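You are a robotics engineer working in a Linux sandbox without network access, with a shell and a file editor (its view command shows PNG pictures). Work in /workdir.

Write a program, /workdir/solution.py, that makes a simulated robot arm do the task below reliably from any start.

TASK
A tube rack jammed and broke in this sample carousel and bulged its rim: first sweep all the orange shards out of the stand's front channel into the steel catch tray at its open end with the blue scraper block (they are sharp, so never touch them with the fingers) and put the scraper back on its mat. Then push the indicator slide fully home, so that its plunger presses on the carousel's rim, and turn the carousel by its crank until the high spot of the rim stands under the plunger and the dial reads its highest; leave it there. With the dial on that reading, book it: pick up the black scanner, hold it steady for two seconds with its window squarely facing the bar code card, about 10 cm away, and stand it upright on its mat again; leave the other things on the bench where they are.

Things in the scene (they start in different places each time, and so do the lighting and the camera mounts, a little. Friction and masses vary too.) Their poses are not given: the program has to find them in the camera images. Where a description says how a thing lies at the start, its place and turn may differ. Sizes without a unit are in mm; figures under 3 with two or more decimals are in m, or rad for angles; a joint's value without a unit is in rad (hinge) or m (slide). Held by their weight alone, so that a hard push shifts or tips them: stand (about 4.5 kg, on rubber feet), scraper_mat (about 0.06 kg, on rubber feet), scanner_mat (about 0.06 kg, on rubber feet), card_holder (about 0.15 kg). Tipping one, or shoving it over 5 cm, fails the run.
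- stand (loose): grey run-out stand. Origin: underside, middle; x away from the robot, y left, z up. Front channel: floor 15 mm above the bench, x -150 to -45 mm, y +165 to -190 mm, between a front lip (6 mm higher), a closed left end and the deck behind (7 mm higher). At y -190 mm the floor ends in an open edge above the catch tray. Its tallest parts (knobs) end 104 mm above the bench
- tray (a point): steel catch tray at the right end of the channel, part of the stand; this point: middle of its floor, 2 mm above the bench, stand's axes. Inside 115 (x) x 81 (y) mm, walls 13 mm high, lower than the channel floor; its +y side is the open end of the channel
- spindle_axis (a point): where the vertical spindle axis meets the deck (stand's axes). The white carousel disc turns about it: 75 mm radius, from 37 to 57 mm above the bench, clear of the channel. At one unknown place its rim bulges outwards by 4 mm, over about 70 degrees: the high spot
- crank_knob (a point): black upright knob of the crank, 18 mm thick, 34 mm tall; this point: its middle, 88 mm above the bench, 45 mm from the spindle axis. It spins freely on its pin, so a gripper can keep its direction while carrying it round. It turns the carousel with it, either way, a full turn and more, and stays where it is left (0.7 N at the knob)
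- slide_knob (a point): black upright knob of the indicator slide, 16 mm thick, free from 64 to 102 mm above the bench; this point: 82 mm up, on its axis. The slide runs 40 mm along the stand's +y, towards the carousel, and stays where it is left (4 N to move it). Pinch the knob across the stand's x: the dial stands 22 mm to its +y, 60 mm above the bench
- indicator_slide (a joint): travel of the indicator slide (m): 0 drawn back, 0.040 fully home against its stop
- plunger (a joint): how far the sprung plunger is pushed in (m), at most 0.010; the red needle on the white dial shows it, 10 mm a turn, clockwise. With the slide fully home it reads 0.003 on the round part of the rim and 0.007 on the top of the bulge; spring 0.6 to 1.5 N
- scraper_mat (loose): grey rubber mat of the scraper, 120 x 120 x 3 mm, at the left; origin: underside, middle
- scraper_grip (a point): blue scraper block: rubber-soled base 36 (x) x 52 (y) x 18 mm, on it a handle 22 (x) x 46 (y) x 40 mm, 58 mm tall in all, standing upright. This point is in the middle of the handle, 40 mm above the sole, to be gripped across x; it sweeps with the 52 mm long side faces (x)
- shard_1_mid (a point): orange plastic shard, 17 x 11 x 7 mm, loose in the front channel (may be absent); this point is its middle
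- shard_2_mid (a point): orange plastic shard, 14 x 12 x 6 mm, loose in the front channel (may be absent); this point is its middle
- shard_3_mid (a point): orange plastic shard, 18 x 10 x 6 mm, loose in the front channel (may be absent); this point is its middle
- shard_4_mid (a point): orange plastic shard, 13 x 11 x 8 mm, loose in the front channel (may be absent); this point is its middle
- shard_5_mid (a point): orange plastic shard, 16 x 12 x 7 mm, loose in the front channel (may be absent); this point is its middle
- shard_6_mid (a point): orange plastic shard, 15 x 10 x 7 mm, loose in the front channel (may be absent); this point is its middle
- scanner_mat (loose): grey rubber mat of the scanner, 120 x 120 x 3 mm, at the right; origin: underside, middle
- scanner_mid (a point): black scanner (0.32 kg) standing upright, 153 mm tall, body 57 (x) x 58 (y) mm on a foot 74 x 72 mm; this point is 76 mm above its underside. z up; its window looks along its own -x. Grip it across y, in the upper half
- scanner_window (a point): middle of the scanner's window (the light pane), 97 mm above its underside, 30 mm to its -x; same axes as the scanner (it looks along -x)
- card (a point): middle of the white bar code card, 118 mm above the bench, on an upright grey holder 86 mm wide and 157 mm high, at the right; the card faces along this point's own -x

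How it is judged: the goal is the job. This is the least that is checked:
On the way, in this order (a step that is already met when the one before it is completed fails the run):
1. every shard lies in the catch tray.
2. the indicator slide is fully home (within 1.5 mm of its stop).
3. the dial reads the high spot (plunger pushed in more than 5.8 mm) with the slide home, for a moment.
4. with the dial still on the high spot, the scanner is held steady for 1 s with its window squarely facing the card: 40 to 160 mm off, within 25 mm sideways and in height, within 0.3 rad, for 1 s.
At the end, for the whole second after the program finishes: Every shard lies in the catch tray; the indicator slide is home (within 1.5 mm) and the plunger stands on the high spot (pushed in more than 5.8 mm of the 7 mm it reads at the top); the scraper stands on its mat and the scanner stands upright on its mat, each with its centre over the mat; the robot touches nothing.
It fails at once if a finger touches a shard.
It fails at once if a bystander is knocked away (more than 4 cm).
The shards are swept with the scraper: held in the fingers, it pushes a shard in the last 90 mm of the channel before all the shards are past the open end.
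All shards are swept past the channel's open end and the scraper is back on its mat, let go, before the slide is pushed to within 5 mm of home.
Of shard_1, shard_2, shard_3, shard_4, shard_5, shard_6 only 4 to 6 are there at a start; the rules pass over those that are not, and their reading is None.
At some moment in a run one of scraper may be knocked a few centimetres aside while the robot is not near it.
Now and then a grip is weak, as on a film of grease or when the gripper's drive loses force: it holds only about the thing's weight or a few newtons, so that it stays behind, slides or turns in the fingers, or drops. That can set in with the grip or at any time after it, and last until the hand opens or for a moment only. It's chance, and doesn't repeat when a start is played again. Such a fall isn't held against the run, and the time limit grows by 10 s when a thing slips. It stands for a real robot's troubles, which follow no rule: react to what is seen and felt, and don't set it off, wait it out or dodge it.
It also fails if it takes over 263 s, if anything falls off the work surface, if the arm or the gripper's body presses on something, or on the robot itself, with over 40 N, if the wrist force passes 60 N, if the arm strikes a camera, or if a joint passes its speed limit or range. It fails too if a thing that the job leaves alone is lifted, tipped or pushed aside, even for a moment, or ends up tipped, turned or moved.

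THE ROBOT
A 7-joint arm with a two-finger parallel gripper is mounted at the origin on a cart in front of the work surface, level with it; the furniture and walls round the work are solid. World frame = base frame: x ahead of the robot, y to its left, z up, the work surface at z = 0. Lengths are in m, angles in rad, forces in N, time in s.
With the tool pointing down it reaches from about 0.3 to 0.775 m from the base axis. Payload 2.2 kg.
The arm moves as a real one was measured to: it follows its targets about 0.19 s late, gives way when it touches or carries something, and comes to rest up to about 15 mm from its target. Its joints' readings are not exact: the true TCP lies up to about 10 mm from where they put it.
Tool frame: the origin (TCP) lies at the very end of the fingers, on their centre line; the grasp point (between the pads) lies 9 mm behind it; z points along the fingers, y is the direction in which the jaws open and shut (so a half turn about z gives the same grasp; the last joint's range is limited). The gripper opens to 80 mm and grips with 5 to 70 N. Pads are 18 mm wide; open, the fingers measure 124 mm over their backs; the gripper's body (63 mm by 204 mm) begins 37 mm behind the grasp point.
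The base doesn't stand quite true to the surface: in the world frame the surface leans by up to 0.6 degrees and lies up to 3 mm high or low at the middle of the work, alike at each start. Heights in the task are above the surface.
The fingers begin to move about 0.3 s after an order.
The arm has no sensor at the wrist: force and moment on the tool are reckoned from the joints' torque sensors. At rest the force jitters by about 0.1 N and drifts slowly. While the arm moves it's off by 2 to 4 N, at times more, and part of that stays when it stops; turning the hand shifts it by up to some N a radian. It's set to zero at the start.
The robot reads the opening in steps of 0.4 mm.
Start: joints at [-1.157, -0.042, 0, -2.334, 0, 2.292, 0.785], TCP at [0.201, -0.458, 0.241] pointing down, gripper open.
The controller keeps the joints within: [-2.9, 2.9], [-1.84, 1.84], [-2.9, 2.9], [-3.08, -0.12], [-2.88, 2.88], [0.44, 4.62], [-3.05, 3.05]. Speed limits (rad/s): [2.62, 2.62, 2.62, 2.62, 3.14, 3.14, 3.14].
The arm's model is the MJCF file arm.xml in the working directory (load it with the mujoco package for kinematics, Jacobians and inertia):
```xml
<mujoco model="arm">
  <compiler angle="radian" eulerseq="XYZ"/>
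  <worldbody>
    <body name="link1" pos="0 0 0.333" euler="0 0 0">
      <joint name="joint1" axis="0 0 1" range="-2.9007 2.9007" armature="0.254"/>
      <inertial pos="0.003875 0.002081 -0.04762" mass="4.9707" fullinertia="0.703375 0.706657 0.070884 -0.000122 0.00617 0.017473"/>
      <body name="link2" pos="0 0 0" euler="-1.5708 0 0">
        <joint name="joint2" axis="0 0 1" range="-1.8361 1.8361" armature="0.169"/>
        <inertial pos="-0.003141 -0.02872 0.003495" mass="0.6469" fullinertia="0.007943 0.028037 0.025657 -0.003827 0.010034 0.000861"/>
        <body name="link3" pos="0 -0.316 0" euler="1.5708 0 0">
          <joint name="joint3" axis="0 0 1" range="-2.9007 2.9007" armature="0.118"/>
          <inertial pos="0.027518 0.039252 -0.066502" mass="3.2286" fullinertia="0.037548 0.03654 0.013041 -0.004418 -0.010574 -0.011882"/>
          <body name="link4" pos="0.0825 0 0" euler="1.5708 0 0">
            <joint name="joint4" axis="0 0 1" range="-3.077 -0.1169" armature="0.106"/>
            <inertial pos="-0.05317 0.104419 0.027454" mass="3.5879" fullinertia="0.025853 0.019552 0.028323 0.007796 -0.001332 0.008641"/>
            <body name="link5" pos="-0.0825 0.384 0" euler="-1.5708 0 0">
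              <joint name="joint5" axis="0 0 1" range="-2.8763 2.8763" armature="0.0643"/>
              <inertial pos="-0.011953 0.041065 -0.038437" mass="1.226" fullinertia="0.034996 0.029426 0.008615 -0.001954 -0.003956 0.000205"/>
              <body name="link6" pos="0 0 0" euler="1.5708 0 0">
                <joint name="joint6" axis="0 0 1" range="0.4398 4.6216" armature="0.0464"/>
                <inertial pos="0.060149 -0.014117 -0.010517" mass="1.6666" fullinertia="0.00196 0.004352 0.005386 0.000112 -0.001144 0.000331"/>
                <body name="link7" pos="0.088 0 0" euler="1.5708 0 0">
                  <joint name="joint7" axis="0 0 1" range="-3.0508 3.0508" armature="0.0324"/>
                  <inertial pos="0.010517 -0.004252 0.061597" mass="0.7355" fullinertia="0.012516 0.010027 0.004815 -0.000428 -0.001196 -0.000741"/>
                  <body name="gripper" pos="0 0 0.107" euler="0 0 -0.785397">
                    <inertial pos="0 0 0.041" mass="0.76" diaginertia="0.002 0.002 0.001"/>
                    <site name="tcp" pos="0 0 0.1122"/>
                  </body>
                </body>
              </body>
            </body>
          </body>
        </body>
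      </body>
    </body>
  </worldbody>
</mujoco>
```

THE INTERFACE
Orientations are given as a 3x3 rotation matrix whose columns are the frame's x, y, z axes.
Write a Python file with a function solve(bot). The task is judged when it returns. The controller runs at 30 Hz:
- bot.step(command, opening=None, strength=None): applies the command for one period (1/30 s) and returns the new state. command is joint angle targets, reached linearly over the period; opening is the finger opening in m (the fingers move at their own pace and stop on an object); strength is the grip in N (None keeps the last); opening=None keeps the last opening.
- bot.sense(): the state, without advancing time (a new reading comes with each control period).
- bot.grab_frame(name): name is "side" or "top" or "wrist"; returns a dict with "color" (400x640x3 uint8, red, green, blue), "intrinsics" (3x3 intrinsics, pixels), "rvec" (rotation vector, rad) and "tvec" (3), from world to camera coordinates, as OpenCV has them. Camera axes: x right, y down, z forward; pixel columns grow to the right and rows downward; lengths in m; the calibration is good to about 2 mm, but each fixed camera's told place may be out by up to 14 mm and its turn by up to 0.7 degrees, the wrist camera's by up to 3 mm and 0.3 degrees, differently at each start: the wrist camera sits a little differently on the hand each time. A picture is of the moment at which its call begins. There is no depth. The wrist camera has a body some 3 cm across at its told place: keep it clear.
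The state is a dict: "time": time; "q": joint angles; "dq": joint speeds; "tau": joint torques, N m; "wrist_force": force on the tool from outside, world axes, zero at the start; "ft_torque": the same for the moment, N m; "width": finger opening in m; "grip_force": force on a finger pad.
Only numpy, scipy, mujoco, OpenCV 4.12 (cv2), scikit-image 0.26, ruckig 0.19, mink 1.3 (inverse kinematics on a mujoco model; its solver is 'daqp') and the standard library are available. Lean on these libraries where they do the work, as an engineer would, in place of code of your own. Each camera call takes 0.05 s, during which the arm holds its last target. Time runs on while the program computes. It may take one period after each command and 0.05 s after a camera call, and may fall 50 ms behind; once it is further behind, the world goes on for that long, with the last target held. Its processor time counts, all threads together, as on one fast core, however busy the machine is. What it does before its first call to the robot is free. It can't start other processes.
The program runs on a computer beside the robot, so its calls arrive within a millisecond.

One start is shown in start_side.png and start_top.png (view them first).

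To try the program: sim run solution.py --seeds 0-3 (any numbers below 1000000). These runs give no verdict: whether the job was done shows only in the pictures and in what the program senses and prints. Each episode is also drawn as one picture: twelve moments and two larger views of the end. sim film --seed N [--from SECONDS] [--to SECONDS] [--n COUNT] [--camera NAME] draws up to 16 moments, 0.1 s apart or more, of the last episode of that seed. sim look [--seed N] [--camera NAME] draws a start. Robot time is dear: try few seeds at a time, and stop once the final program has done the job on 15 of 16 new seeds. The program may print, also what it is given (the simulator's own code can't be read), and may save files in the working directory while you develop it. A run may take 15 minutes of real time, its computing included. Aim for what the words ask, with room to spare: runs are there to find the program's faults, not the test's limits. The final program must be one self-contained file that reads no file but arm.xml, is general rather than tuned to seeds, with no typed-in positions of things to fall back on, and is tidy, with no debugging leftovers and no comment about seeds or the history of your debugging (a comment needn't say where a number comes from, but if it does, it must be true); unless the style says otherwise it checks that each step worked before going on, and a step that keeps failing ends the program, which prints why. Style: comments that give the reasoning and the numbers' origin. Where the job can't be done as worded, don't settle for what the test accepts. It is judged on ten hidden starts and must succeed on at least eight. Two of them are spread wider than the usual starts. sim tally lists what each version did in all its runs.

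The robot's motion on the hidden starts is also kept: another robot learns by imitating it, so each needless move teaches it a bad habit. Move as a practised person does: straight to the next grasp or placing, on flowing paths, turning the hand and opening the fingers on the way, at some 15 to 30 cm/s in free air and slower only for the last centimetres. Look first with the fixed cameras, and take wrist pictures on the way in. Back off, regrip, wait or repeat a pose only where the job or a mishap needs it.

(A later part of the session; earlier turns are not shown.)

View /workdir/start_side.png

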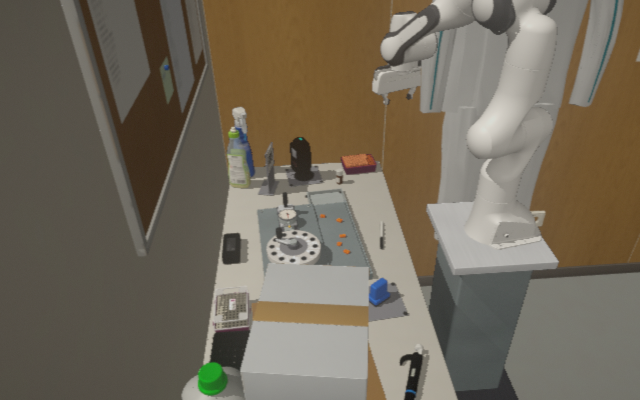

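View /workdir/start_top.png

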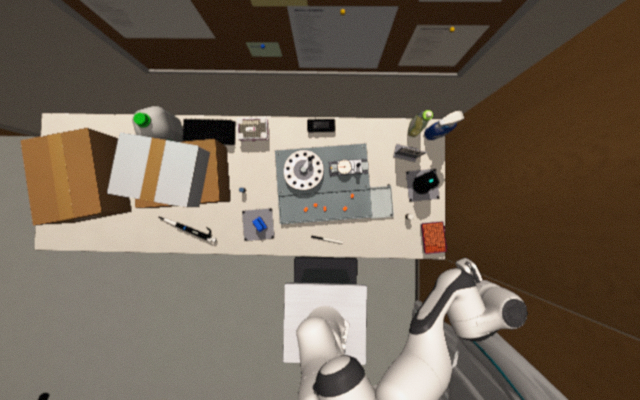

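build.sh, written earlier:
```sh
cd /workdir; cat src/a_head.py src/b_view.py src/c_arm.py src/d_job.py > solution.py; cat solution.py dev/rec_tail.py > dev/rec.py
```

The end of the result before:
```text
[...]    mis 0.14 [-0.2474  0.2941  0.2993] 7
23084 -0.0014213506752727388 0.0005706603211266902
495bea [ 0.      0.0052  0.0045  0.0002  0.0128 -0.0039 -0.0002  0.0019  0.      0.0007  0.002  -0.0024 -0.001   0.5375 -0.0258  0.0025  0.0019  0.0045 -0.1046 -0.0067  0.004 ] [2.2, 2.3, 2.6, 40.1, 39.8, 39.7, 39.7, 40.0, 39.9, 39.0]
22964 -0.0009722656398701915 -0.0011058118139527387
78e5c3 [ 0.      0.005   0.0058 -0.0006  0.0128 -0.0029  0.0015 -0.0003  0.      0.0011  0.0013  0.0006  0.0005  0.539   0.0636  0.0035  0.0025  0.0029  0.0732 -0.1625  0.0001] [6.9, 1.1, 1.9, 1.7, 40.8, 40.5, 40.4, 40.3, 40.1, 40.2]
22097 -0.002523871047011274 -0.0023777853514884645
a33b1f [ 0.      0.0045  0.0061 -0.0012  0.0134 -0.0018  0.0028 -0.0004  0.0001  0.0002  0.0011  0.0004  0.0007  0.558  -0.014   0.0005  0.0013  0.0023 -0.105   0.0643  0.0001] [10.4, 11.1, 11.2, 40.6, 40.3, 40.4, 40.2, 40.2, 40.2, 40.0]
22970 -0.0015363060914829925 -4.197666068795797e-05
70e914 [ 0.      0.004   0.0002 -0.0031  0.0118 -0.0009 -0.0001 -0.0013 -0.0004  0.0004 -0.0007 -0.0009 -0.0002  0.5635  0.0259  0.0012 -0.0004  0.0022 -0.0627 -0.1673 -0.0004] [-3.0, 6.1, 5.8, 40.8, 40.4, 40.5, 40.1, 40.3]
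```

```bash
cd /workdir; sim run dev/rec.py --seeds 5-10 | cut -c1-220
```

```text
seed 5: ran (43.28 s, 0.19 s of it while the program computed)
  peaks (forces smoothed over 0.04 s; joint_speed as a share of its limit): {'wrist_N': 8.79, 'joint_speed': 0.49}
  printed:
    channel swept
    slide home: the dial reads 2.77 mm
    high spot: the dial reads 6.69 mm
    reading booked
    the scraper is off its mat
    job done
    t 41.7833
    rec 70e914 cal [ 0.      0.0054  0.0036 -0.0018  0.013  -0.0015 -0.0013 -0.0015 -0.0006  0.0003 -0.001  -0.0007 -0.0003  0.5632  0.0281  0.0003  0.0006  0.0028 -0.0589 -0.1676  0.0001] 66
seed 6: ran (45.48 s, 0.18 s of it while the program computed)
  peaks (forces smoothed over 0.04 s; joint_speed as a share of its limit): {'wrist_N': 8.32, 'joint_speed': 0.5}
  printed:
    channel swept
    the scraper is off its mat
    the scraper is off its mat
    the scraper is off its mat
    the scraper is off its mat
    stopped: could not push the slide home
    t 43.975
    rec c08593 cal [ 0.      0.0089  0.005   0.0013  0.0126 -0.0018  0.0026 -0.0001 -0.0007  0.001   0.0021  0.0006  0.0009  0.5688  0.031   0.003   0.0013  0.0051 -0.0785 -0.1598  0.    ] 137
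seed 7: ran (41.37 s, 0.18 s of it while the program computed)
  peaks (forces smoothed over 0.04 s; joint_speed as a share of its limit): {'wrist_N': 9.86, 'joint_speed': 0.53}
  printed:
    channel swept
    the scraper is off its mat
    slide home: the dial reads 2.78 mm
    high spot: the dial reads 6.69 mm
    reading booked
    job done
    t 39.8833
    rec 35a7fd cal [ 0.      0.0091  0.0054  0.0019  0.0142 -0.003   0.0031 -0.0001  0.0009  0.0006  0.0023 -0.0003  0.0003  0.5568  0.0192  0.0017  0.0016  0.0031 -0.0019 -0.056   0.0002] 121
seed 8: ran (36.58 s, 0.16 s of it while the program computed)
  peaks (forces smoothed over 0.04 s; joint_speed as a share of its limit): {'wrist_N': 8.19, 'joint_speed': 0.5}
  printed:
    channel swept
    slide home: the dial reads 2.77 mm
    high spot: the dial reads 6.71 mm
    reading booked
    job done
    t 35.125
    rec a198ca cal [ 0.      0.0063  0.0042  0.0006  0.0138 -0.0034 -0.0007  0.0005  0.0012  0.0009  0.0014 -0.002  -0.0012  0.5752  0.0077  0.0025  0.0019  0.0046  0.0628 -0.0508  0.0039] 79
seed 9: ran (37.93 s, 0.16 s of it while the program computed)
  peaks (forces smoothed over 0.04 s; joint_speed as a share of its limit): {'wrist_N': 8.43, 'joint_speed': 0.49}
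  printed:
    channel swept
    slide home: the dial reads 2.77 mm
    high spot: the dial reads 6.70 mm
    reading booked
    job done
    t 36.4667
    rec 799514 cal [ 0.      0.0058  0.0045 -0.      0.0132 -0.0036  0.0012  0.0001 -0.0008  0.0009 -0.0018 -0.0018 -0.0002  0.5665  0.0022  0.0031  0.0027  0.0039  0.0601  0.155   0.0043] 79
seed 10: ran (34.7 s, 0.18 s of it while the program computed)
  peaks (forces smoothed over 0.04 s; joint_speed as a share of its limit): {'wrist_N': 10.08, 'joint_speed': 0.6}
  printed:
    channel swept
    slide home: the dial reads 2.77 mm
    high spot: the dial reads 6.70 mm
    reading booked
    job done
    t 33.2167
    rec 83e327 cal [ 0.      0.0048  0.0055 -0.0006  0.0133 -0.0027  0.0022  0.0018  0.0017  0.0005  0.0007  0.0022  0.0008  0.5385 -0.0165  0.0015  0.0017  0.0038 -0.0894  0.3056  0.0001] 77
seed 5 drawn, picture: /workdir/pics/film_27_5.png
seed 6 drawn, picture: /workdir/pics/film_27_6.png
seed 7 drawn, picture: /workdir/pics/film_27_7.png
seed 8 drawn, picture: /workdir/pics/film_27_8.png
seed 9 drawn, picture: /workdir/pics/film_27_9.png
seed 10 drawn, picture: /workdir/pics/film_27_10.png
6 run
```

```bash
cd /workdir; cat > dev/x.py <<'E'
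from load import *
src=open('solution.py').read().replace("    if np.mean(np.abs(best.fun)) * pixel >","    print('   mis',round(np.mean(np.abs(best.fun)) * pixel*1000,2),best.x,len(patch))\n    if np.mean(np.abs(best.fun)) * pixel >")
exec(src);I=[]
for h in ('c08593','35a7fd'):
  R,V=load(h);j=R['job'];print(j['mat'],j['scraper'])
  for n,s,f in R['pics']:
    if n=='top' and (s['time']>17 and s['time']<28 or s['time']<1):
        v=View.as_told(f).seen_from(j['stand']);print(s['time'],find_scraper(v,j['mat'],.2));im=v.color.copy();m=im.copy();m[v.tinted('blue')>0]=(255,0,0);I.append(cv2.resize(np.vstack([im[180:260,210:310],m[180:260,210:310]]),None,fx=4,fy=4,interpolation=0))
save('a',grid(I,4))
E
python dev/x.py
```

View /workdir/pics/a.png

```text
[-0.215   0.2703  0.1037] [-0.2148  0.2703  0.001 ]
   mis 5.27 [-0.1955  0.2549 -0.7041] 60
0.0 None
   mis 5.37 [-0.2209  0.3254 -0.0766] 85
17.975 None
   mis 5.31 [-0.2207  0.3253 -0.0694] 89
19.825 None
22.2917 None
   mis 5.28 [-0.214   0.2651 -0.4848] 58
25.425 None
   mis 3.9 [-0.2222  0.2672  0.0163] 53
27.275 [-0.2222  0.2672  0.0163]
[-0.1246  0.2556  0.0444] [-0.1192  0.2564 -0.0021]
   mis 1.42 [-0.122   0.2413 -0.2485] 119
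0.0 [-0.122   0.2413 -0.2485]
   mis 1.72 [-0.1852  0.2745  0.1346] 126
18.5833 [-0.1852  0.2745  0.1346]
21.1167 None
   mis 1.07 [-0.1193  0.2565  0.0062] 123
24.0333 [-0.1193  0.2565  0.0062]
```

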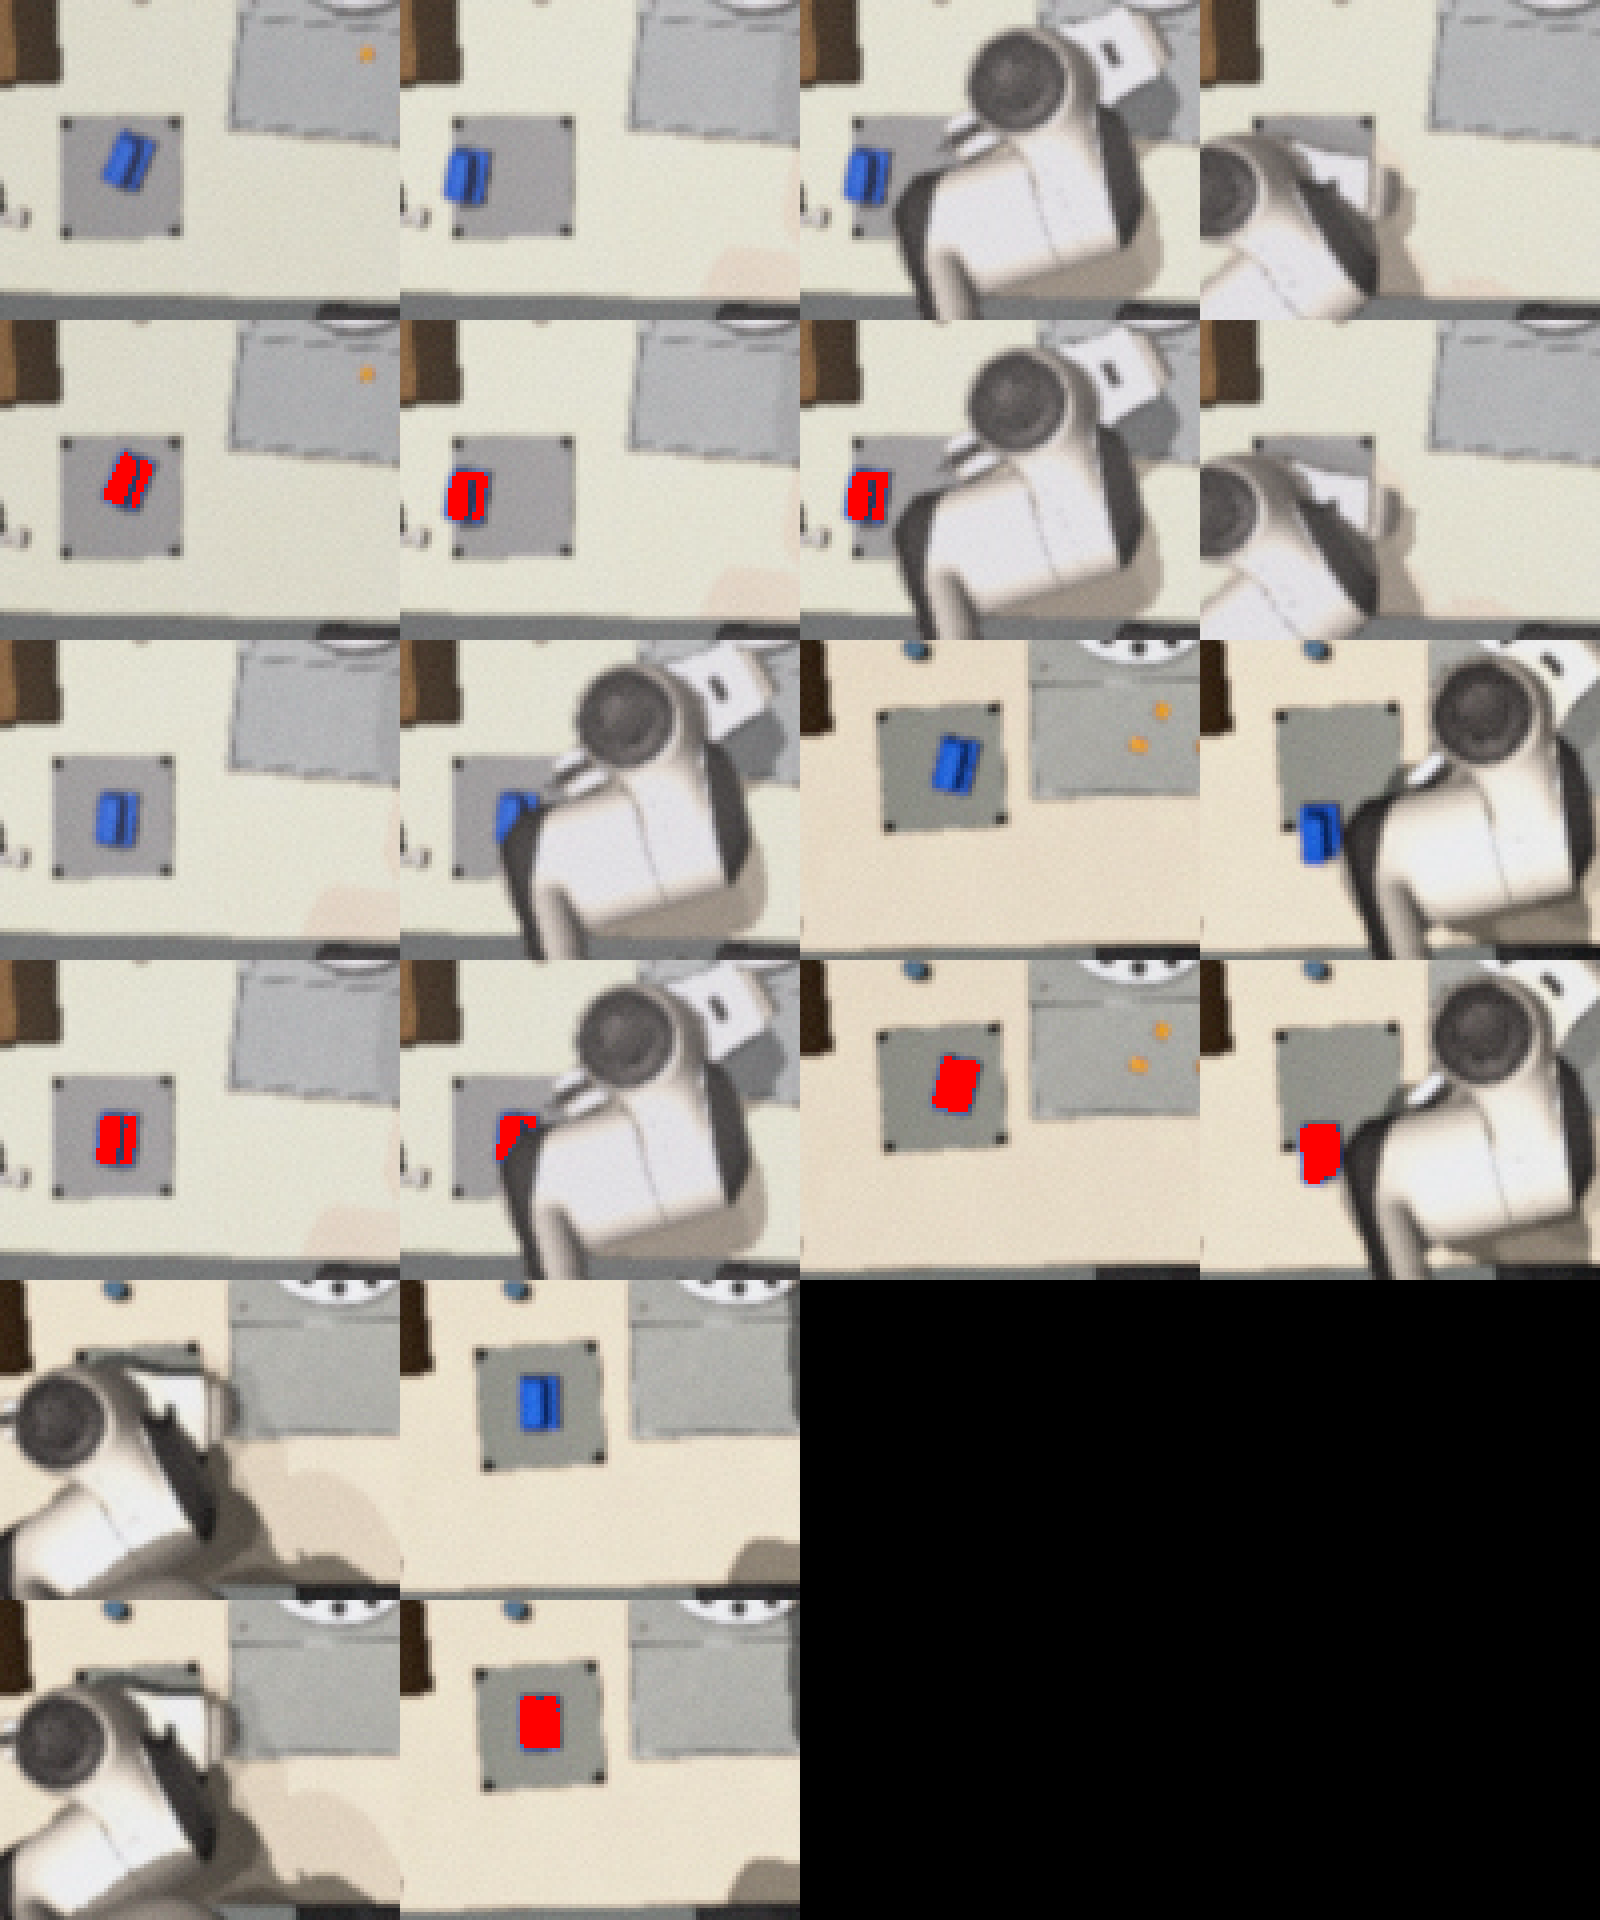

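```bash
cd /workdir; PYTHONPATH=dev python - <<'E'
from ed import *
sub('b_view.py',("mask = (b > 2.0 * r + 15) & (b > 1.25 * g)","mask = (b > 1.5 * r + 10) & (b > 1.4 * g)"),
('''    for patch in blobs(view.tinted("blue"), 0.0008 / pixel ** 2):   # under half the base's area
''','''    blue = cv2.morphologyEx(view.tinted("blue"), cv2.MORPH_CLOSE, np.ones((3, 3), np.uint8))
    for patch in blobs(blue, 0.0008 / pixel ** 2):          # under half the base's area
'''),("(0.0018 if view.from_wrist else 0.004)","(0.0018 if view.from_wrist else 0.005)"))
E
sh dev/build.sh; python dev/x.py; cat > dev/y.py <<'E'
from load import *
rng=np.random.default_rng(0);box=np.array([.47,.72,.39,.8]);N=[];M=[]
for i in range(12):
    s,fr=pickle.load(open(f'data/s{i}.pkl','rb'))
    class B:
        def sense(_): return s
        def grab_frame(_,n): return fr[n]
    j=Job(B());m=place(np.r_[j.mat[:2],0],j.stand)[:2];sc=place(np.r_[j.scraper[:2],0],j.stand)[:2]
    def gaps(p,yaw):
        body=place(np.array([[x,y,0] for x in(-.032,.032) for y in np.linspace(-.102,.102,9)]),(*p,yaw))[:,:2]
        return gap_to_box(body,box).min(),gap_to_box(place(np.array([.074,.0095,0]),(*p,yaw))[:2],box)-.017
    g=np.array([gaps(m+rng.uniform(.05,.08)*heading(rng.uniform(0,7)),j.stand[2]+rng.normal(0,.1)) for _ in range(500)])
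    print(m,sc,round(j.scraper[2]+j.stand[2],2),np.array(gaps(sc,j.scraper[2]+j.stand[2])),(g<.002).mean(0))
E
python dev/y.py
```

```text
[-0.215   0.2703  0.1037] [-0.2148  0.2703  0.001 ]
   mis 1.14 [-0.1984  0.2627 -0.2532] 122
0.0 [-0.1984  0.2627 -0.2532]
   mis 1.63 [-0.2182  0.3205 -0.038 ] 121
17.975 [-0.2182  0.3205 -0.038 ]
   mis 1.53 [-0.2182  0.3207 -0.0456] 122
19.825 [-0.2182  0.3207 -0.0456]
22.2917 None
   mis 1.1 [-0.216   0.2723  0.0472] 124
25.425 [-0.216   0.2723  0.0472]
   mis 4.03 [-0.2167  0.2706  0.2769] 73
27.275 [-0.2167  0.2706  0.2769]
[-0.1246  0.2556  0.0444] [-0.1192  0.2564 -0.0021]
   mis 0.9 [-0.1225  0.2415 -0.2593] 133
0.0 [-0.1225  0.2415 -0.2593]
   mis 1.43 [-0.1857  0.2743  0.1055] 137
18.5833 [-0.1857  0.2743  0.1055]
21.1167 None
   mis 0.34 [-0.1208  0.2563 -0.0137] 137
24.0333 [-0.1208  0.2563 -0.0137]
[0.3605 0.3509] [0.3551 0.3545] 0.26 [0.0882 0.0294] [0.17 0.21]
[0.3387 0.345 ] [0.3378 0.3306] 0.41 [0.113  0.0544] [0.    0.188]
[0.4095 0.2566] [0.4052 0.2721] 0.5 [0.0817 0.0571] [0.12 0.  ]
[0.3392 0.3191] [0.3278 0.3082] 0.02 [0.1119 0.0815] [0.    0.062]
[0.3524 0.2911] [0.3431 0.2984] -0.32 [0.0649 0.1014] [0.038 0.   ]
[0.3477 0.3312] [0.3358 0.3406] 0.25 [0.1109 0.0515] [0.018 0.088]
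[0.373  0.3137] [0.3893 0.3048] -0.36 [0.0148 0.0858] [0.168 0.05 ]
[0.4349 0.2766] [0.4374 0.2622] -0.24 [0.0364 0.1193] [0.268 0.006]
[0.3813 0.2731] [0.3996 0.2794] -0.58 [0.0417 0.1265] [0.074 0.   ]
[0.3602 0.3076] [0.3494 0.306 ] 0.16 [0.1011 0.0628] [0.012 0.046]
[0.3687 0.2841] [0.3739 0.2966] -0.17 [0.0474 0.0819] [0.096 0.   ]
[0.3264 0.3074] [0.3189 0.2909] 0.0 [0.1192 0.1012] [0.002 0.   ]
```

```bash
cd /workdir; PYTHONPATH=dev python - <<'E'
from ed import *
sub('a_head.py',('''def tool_down(yaw):
    return rot_z(yaw) * [1, -1, -1]
''','''def rotation(rotvec):
    return cv2.Rodrigues(np.array(rotvec, float))[0]


def tool_axes(yaw, tilt):
    """The tool pointing down, then tilted about its jaws' axis so that its camera side rises."""
    return rot_z(yaw) @ rotation([0, -tilt, 0]) * [1, -1, -1]
'''))
sub('c_arm.py',('''def rotation(rotvec):
    return cv2.Rodrigues(np.array(rotvec))[0]


''',''),
('''        self.applied = [''','''        self.tilts = []                 # strokes for the hand's tilt, which is mostly zero
        self.applied = ['''),
('''    def grip(self''','''    def tilt_to(self, angle, start=0.0):
        stroke = Stroke([0, 0, 0, angle - sum(s.shift[3] for s in self.tilts)])
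        stroke.start = max(self.clock, start)
        self.tilts.append(stroke)

    def grip(self'''),
("def joints_for(self, pose):","def joints_for(self, pose, tilt):"),("lean @ tool_down(pose[3])","lean @ tool_axes(pose[3], tilt)"),
('''        before, pose, after = (self.planned(self.clock + k * self.PERIOD) for k in (-1, 0, 1))
        q, lean = self.joints_for(pose)
''','''        before, pose, after = (np.r_[self.planned(t), sum(s.at(t)[3] for s in self.tilts)]
                               for t in self.clock + self.PERIOD * np.array([-1, 0, 1]))
        q, lean = self.joints_for(pose[:4], pose[4])
'''),
('''            joints[self.MOVING] = np.linalg.solve(tip[:, self.MOVING], np.r_[lean @ rate[:3], 0, 0, rate[3]])
''','''            turning = rot_z(pose[3]) @ [0, -rate[4], rate[3]]
            joints[self.MOVING] = np.linalg.solve(tip[:, self.MOVING], np.r_[lean @ rate[:3], lean @ turning])
'''))
sub('b_view.py',('''        visible = in_clear_sight(outline)
''','''        u, v = outline.T
        visible = in_clear_sight(outline) | (u > 270) & (u < 440) & (v < 397)   # or between the fingers
'''))
sub('d_job.py',('''            arrival = self.hop(grasp(), travel_z, CLEAR_OF_KNOBS, enter_z, bow)
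''','''            arrival = self.hop(grasp(), travel_z, CLEAR_OF_KNOBS, enter_z, bow)
            if self.swept and np.max(self.scraper[:2] - self.mat[:2]) > 0.025:
                # Knocked towards the tall things at the back left: lean away from them. At 30
                # degrees, body and camera stand no farther forward than the block itself.
                arm.tilt_to(np.radians(30), arrival - 1.1)
'''),
('''                    self.let_go(OPENING)
                    self.swept = True
''','''                    self.let_go(OPENING)
                    self.arm.tilt_to(0, self.arm.clock + 0.2)
                    self.swept = True
'''),
('''        self.rise_to(OVER_KNOBS)
        if not self.calibration''','''        self.rise_to(OVER_KNOBS)
        if not self.calibration'''))
E
python - <<'E'
s=open('dev/rec_tail.py').read()
s=s.replace("            st = bot.step(q, o, f); a = jobs[0].arm","            if 'fault' in globals(): o, f = fault(jobs[0], o, f)\n            st = bot.step(q, o, f); a = jobs[0].arm")
open('dev/rec_tail.py','w').write(s)
E
sh dev/build.sh; python - <<'E'
import sys,glob;sys.path.insert(0,'dev')
from util import *
for p in glob.glob('data/run_*.pkl'):
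    L=pickle.load(open(p,'rb'))['log'];print(p,sorted({round(l['grip_force']) for i,l in enumerate(L[:-3]) if l['opening']==0 and abs(l['grip_force']-L[i+3]['grip_force'])<1}))
E
cat > dev/f1.py <<'E'


# dev only: force a knock-like displacement, and let things slip at chosen moments
import inspect
fired={}
def fault(j,o,f):
    a=j.arm;st=[x.function for x in inspect.stack(0)];t=a.state['time'];p=a.pose
    if j.swept and 'mat' in fired and fired['mat'] is not None: j.mat=fired['mat'];fired['mat']=None
    if 'mat' not in fired and 'sweep_lane' in st and p[1]<-.1: fired['mat']=j.mat;j.mat=j.mat+[.058,.02,0]
    for name,cond,T,op in (('carry','carry_scraper' in st and p[1]<.23 and p[2]>.06,.5,.03),('back','carry_scraper' in st and 'carry' in fired and -.1<p[1]<0 and p[2]>.06,.1,.024),
        ('slide','shove_slide' in st and p[1]>-.14,.3,.02),('crank','turn_crank' in st and j.held_width and abs(wrap(np.arctan2(*(p[:2]-SPINDLE)[::-1])-j.crank))>.2,.5,.025),
        ('scan','book_reading' in st and j.held_width and p[2]>.13,.1,.057)):
        if cond and name not in fired: fired[name]=t;print('  FAULT',name,round(t,2))
        if name in fired and t<fired[name]+T and j.held_width: return op,f
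    return o,f
E
cat dev/rec.py dev/f1.py > dev/recf.py; sim run dev/recf.py --seeds 8-9 | cut -c1-200
```

```text
data/run_c08593.pkl [0, 40]
data/run_35a7fd.pkl [0, 20, 30, 40, 60]
data/run_495bea.pkl [0, 30, 40, 60]
data/run_739b94.pkl [0, 40]
data/run_70e914.pkl [0, 30, 40, 60]
data/run_a33b1f.pkl [0, 30, 40, 60]
data/run_799514.pkl [0, 30, 40, 60]
data/run_83e327.pkl [0, 30, 40, 60]
data/run_a198ca.pkl [0, 30, 40, 60]
data/run_78e5c3.pkl [0, 30, 40, 60]
seed 8: ran (16.26 s, 0.14 s of it while the program computed)
  peaks (forces smoothed over 0.04 s; joint_speed as a share of its limit): {'wrist_N': 8.24, 'joint_speed': 0.44}
  printed:
      FAULT carry 5.41
    the scraper slipped
    stopped: could not pick up the scraper
    t 14.8583
    rec a198ca cal [ 0.      0.0071  0.0017 -0.0019  0.0126  0.0003 -0.0005  0.0009  0.0011  0.0006  0.0004 -0.0011 -0.0008  0.575   0.006   0.0023 -0.0002  0.0044  0.0612 -0.0508  0.0027] 78
seed 9: ran (16.27 s, 0.12 s of it while the program computed)
  peaks (forces smoothed over 0.04 s; joint_speed as a share of its limit): {'wrist_N': 13.78, 'joint_speed': 0.24}
  printed:
      FAULT carry 5.71
    the scraper slipped
    stopped: could not pick up the scraper
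    t 14.875
    rec 799514 cal [ 0.      0.006   0.0022 -0.0016  0.0109 -0.0031  0.0025  0.     -0.0005  0.0007 -0.0007 -0.002  -0.0001  0.5658  0.0002  0.0025  0.0018  0.0038  0.0592  0.1542  0.0028] 67
seed 8 drawn, picture: /workdir/pics/film_29_8.png
seed 9 drawn, picture: /workdir/pics/film_29_9.png
2 run
```

```bash
cd /workdir; python dev/show.py a198ca 4.5 11; cp pics/w.png pics/w1.png;  python dev/show.py 799514 4.5 11; python -c "
import cv2,numpy as np;cv2.imwrite('pics/a.png',np.vstack([cv2.imread('pics/w1.png'),cv2.imread('pics/w.png')]))"; python dev/show.py 35a7fd
```

View /workdir/pics/a.png

View /workdir/pics/p.png

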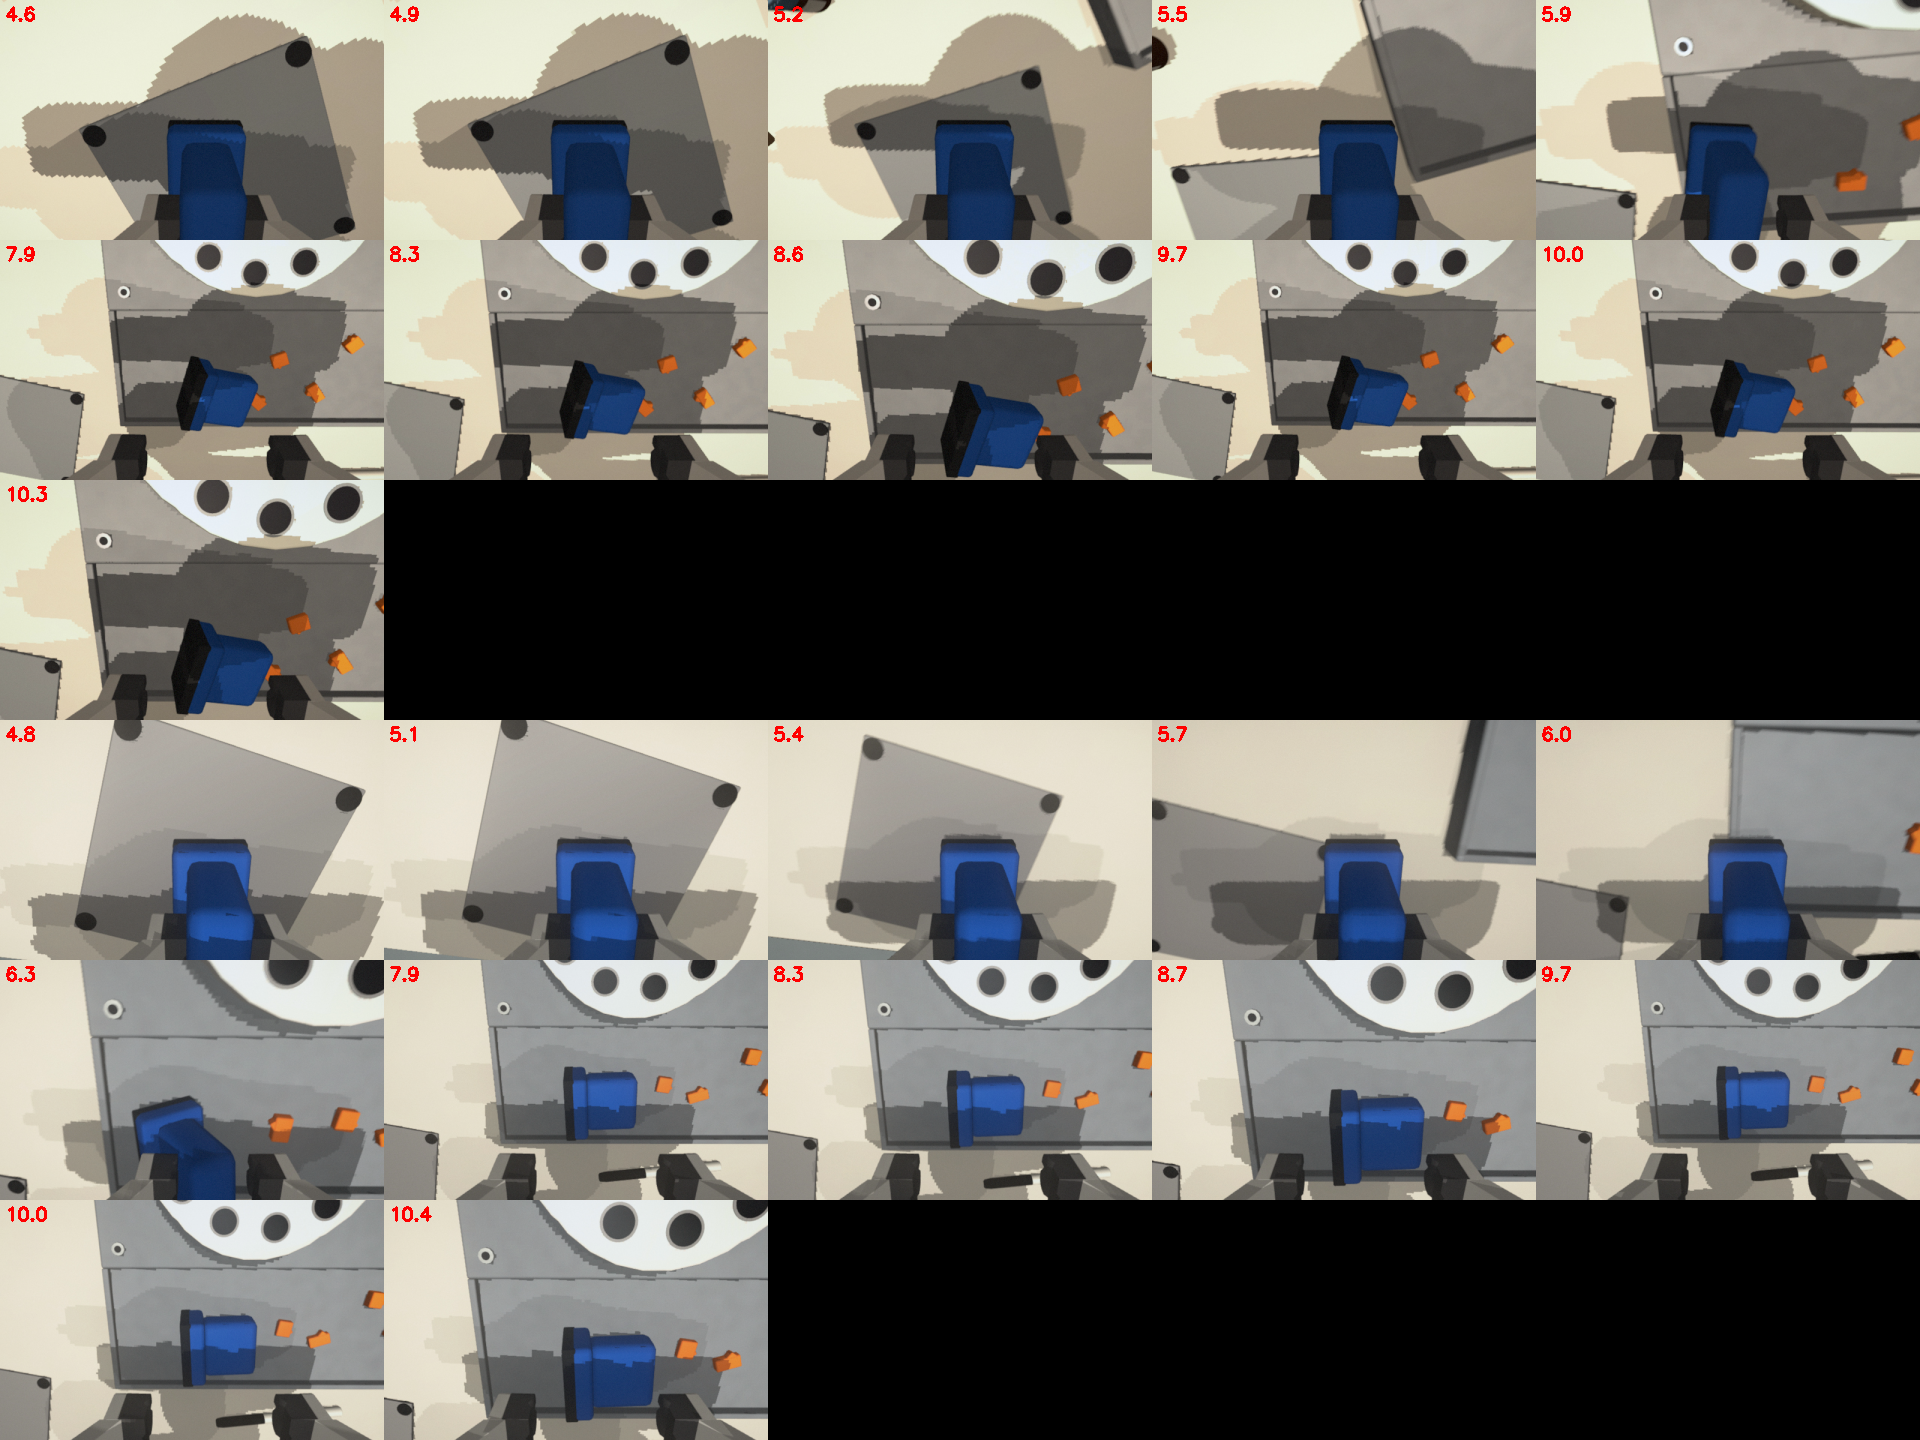

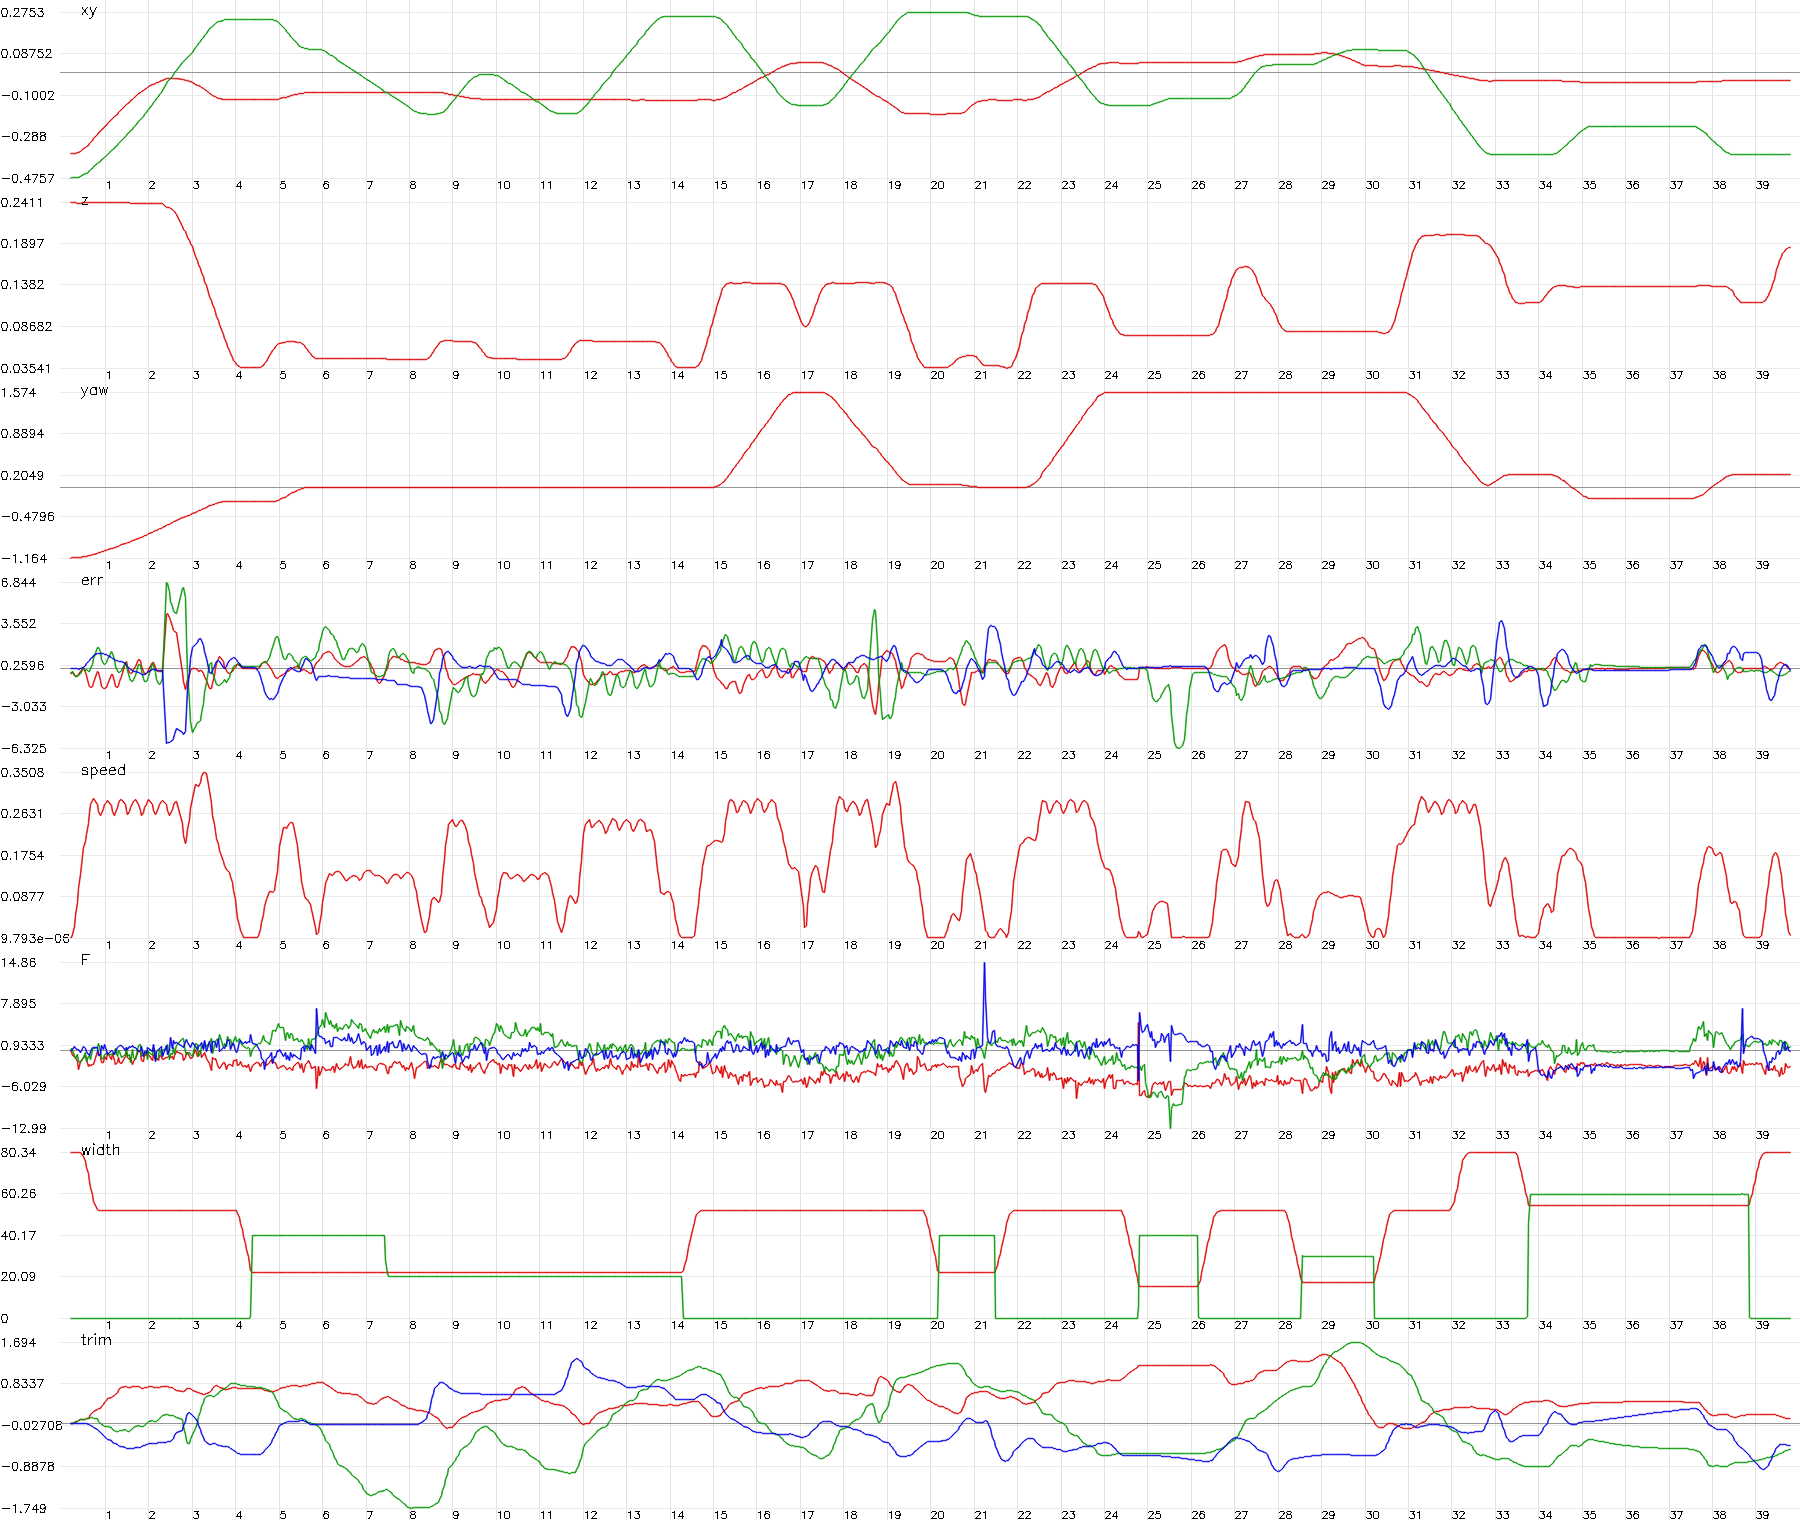

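```bash
cd /workdir; cat > dev/x.py <<'E'
from load import *
for h in ('495bea','78e5c3','a33b1f','70e914','c08593','35a7fd','83e327'):
    R,V=load(h);ref=None;S=[];E=[]
    for v in V:
        if abs(v.width-.022)<.001 and v.t<14:
            b=v.tinted('blue');ref=b if ref is None else ref
            S.append(np.sum(b!=ref)/cv2.morphologyEx(ref, cv2.MORPH_GRADIENT, np.ones((2, 2), np.uint8)).sum())
            p=blobs(b,5000)[0];E.append(np.percentile(p[:,1],1))
    print(h,round(max(S),2),min(E),max(E))
E
python dev/x.py
```

```text
495bea 0.22 210.0 211.0
78e5c3 0.78 209.0 210.0
a33b1f 0.35 212.0 212.0
70e914 0.45 206.0 206.0
c08593 0.46 208.0 209.0
35a7fd 0.56 208.0 209.0
83e327 0.35 208.0 208.0
```

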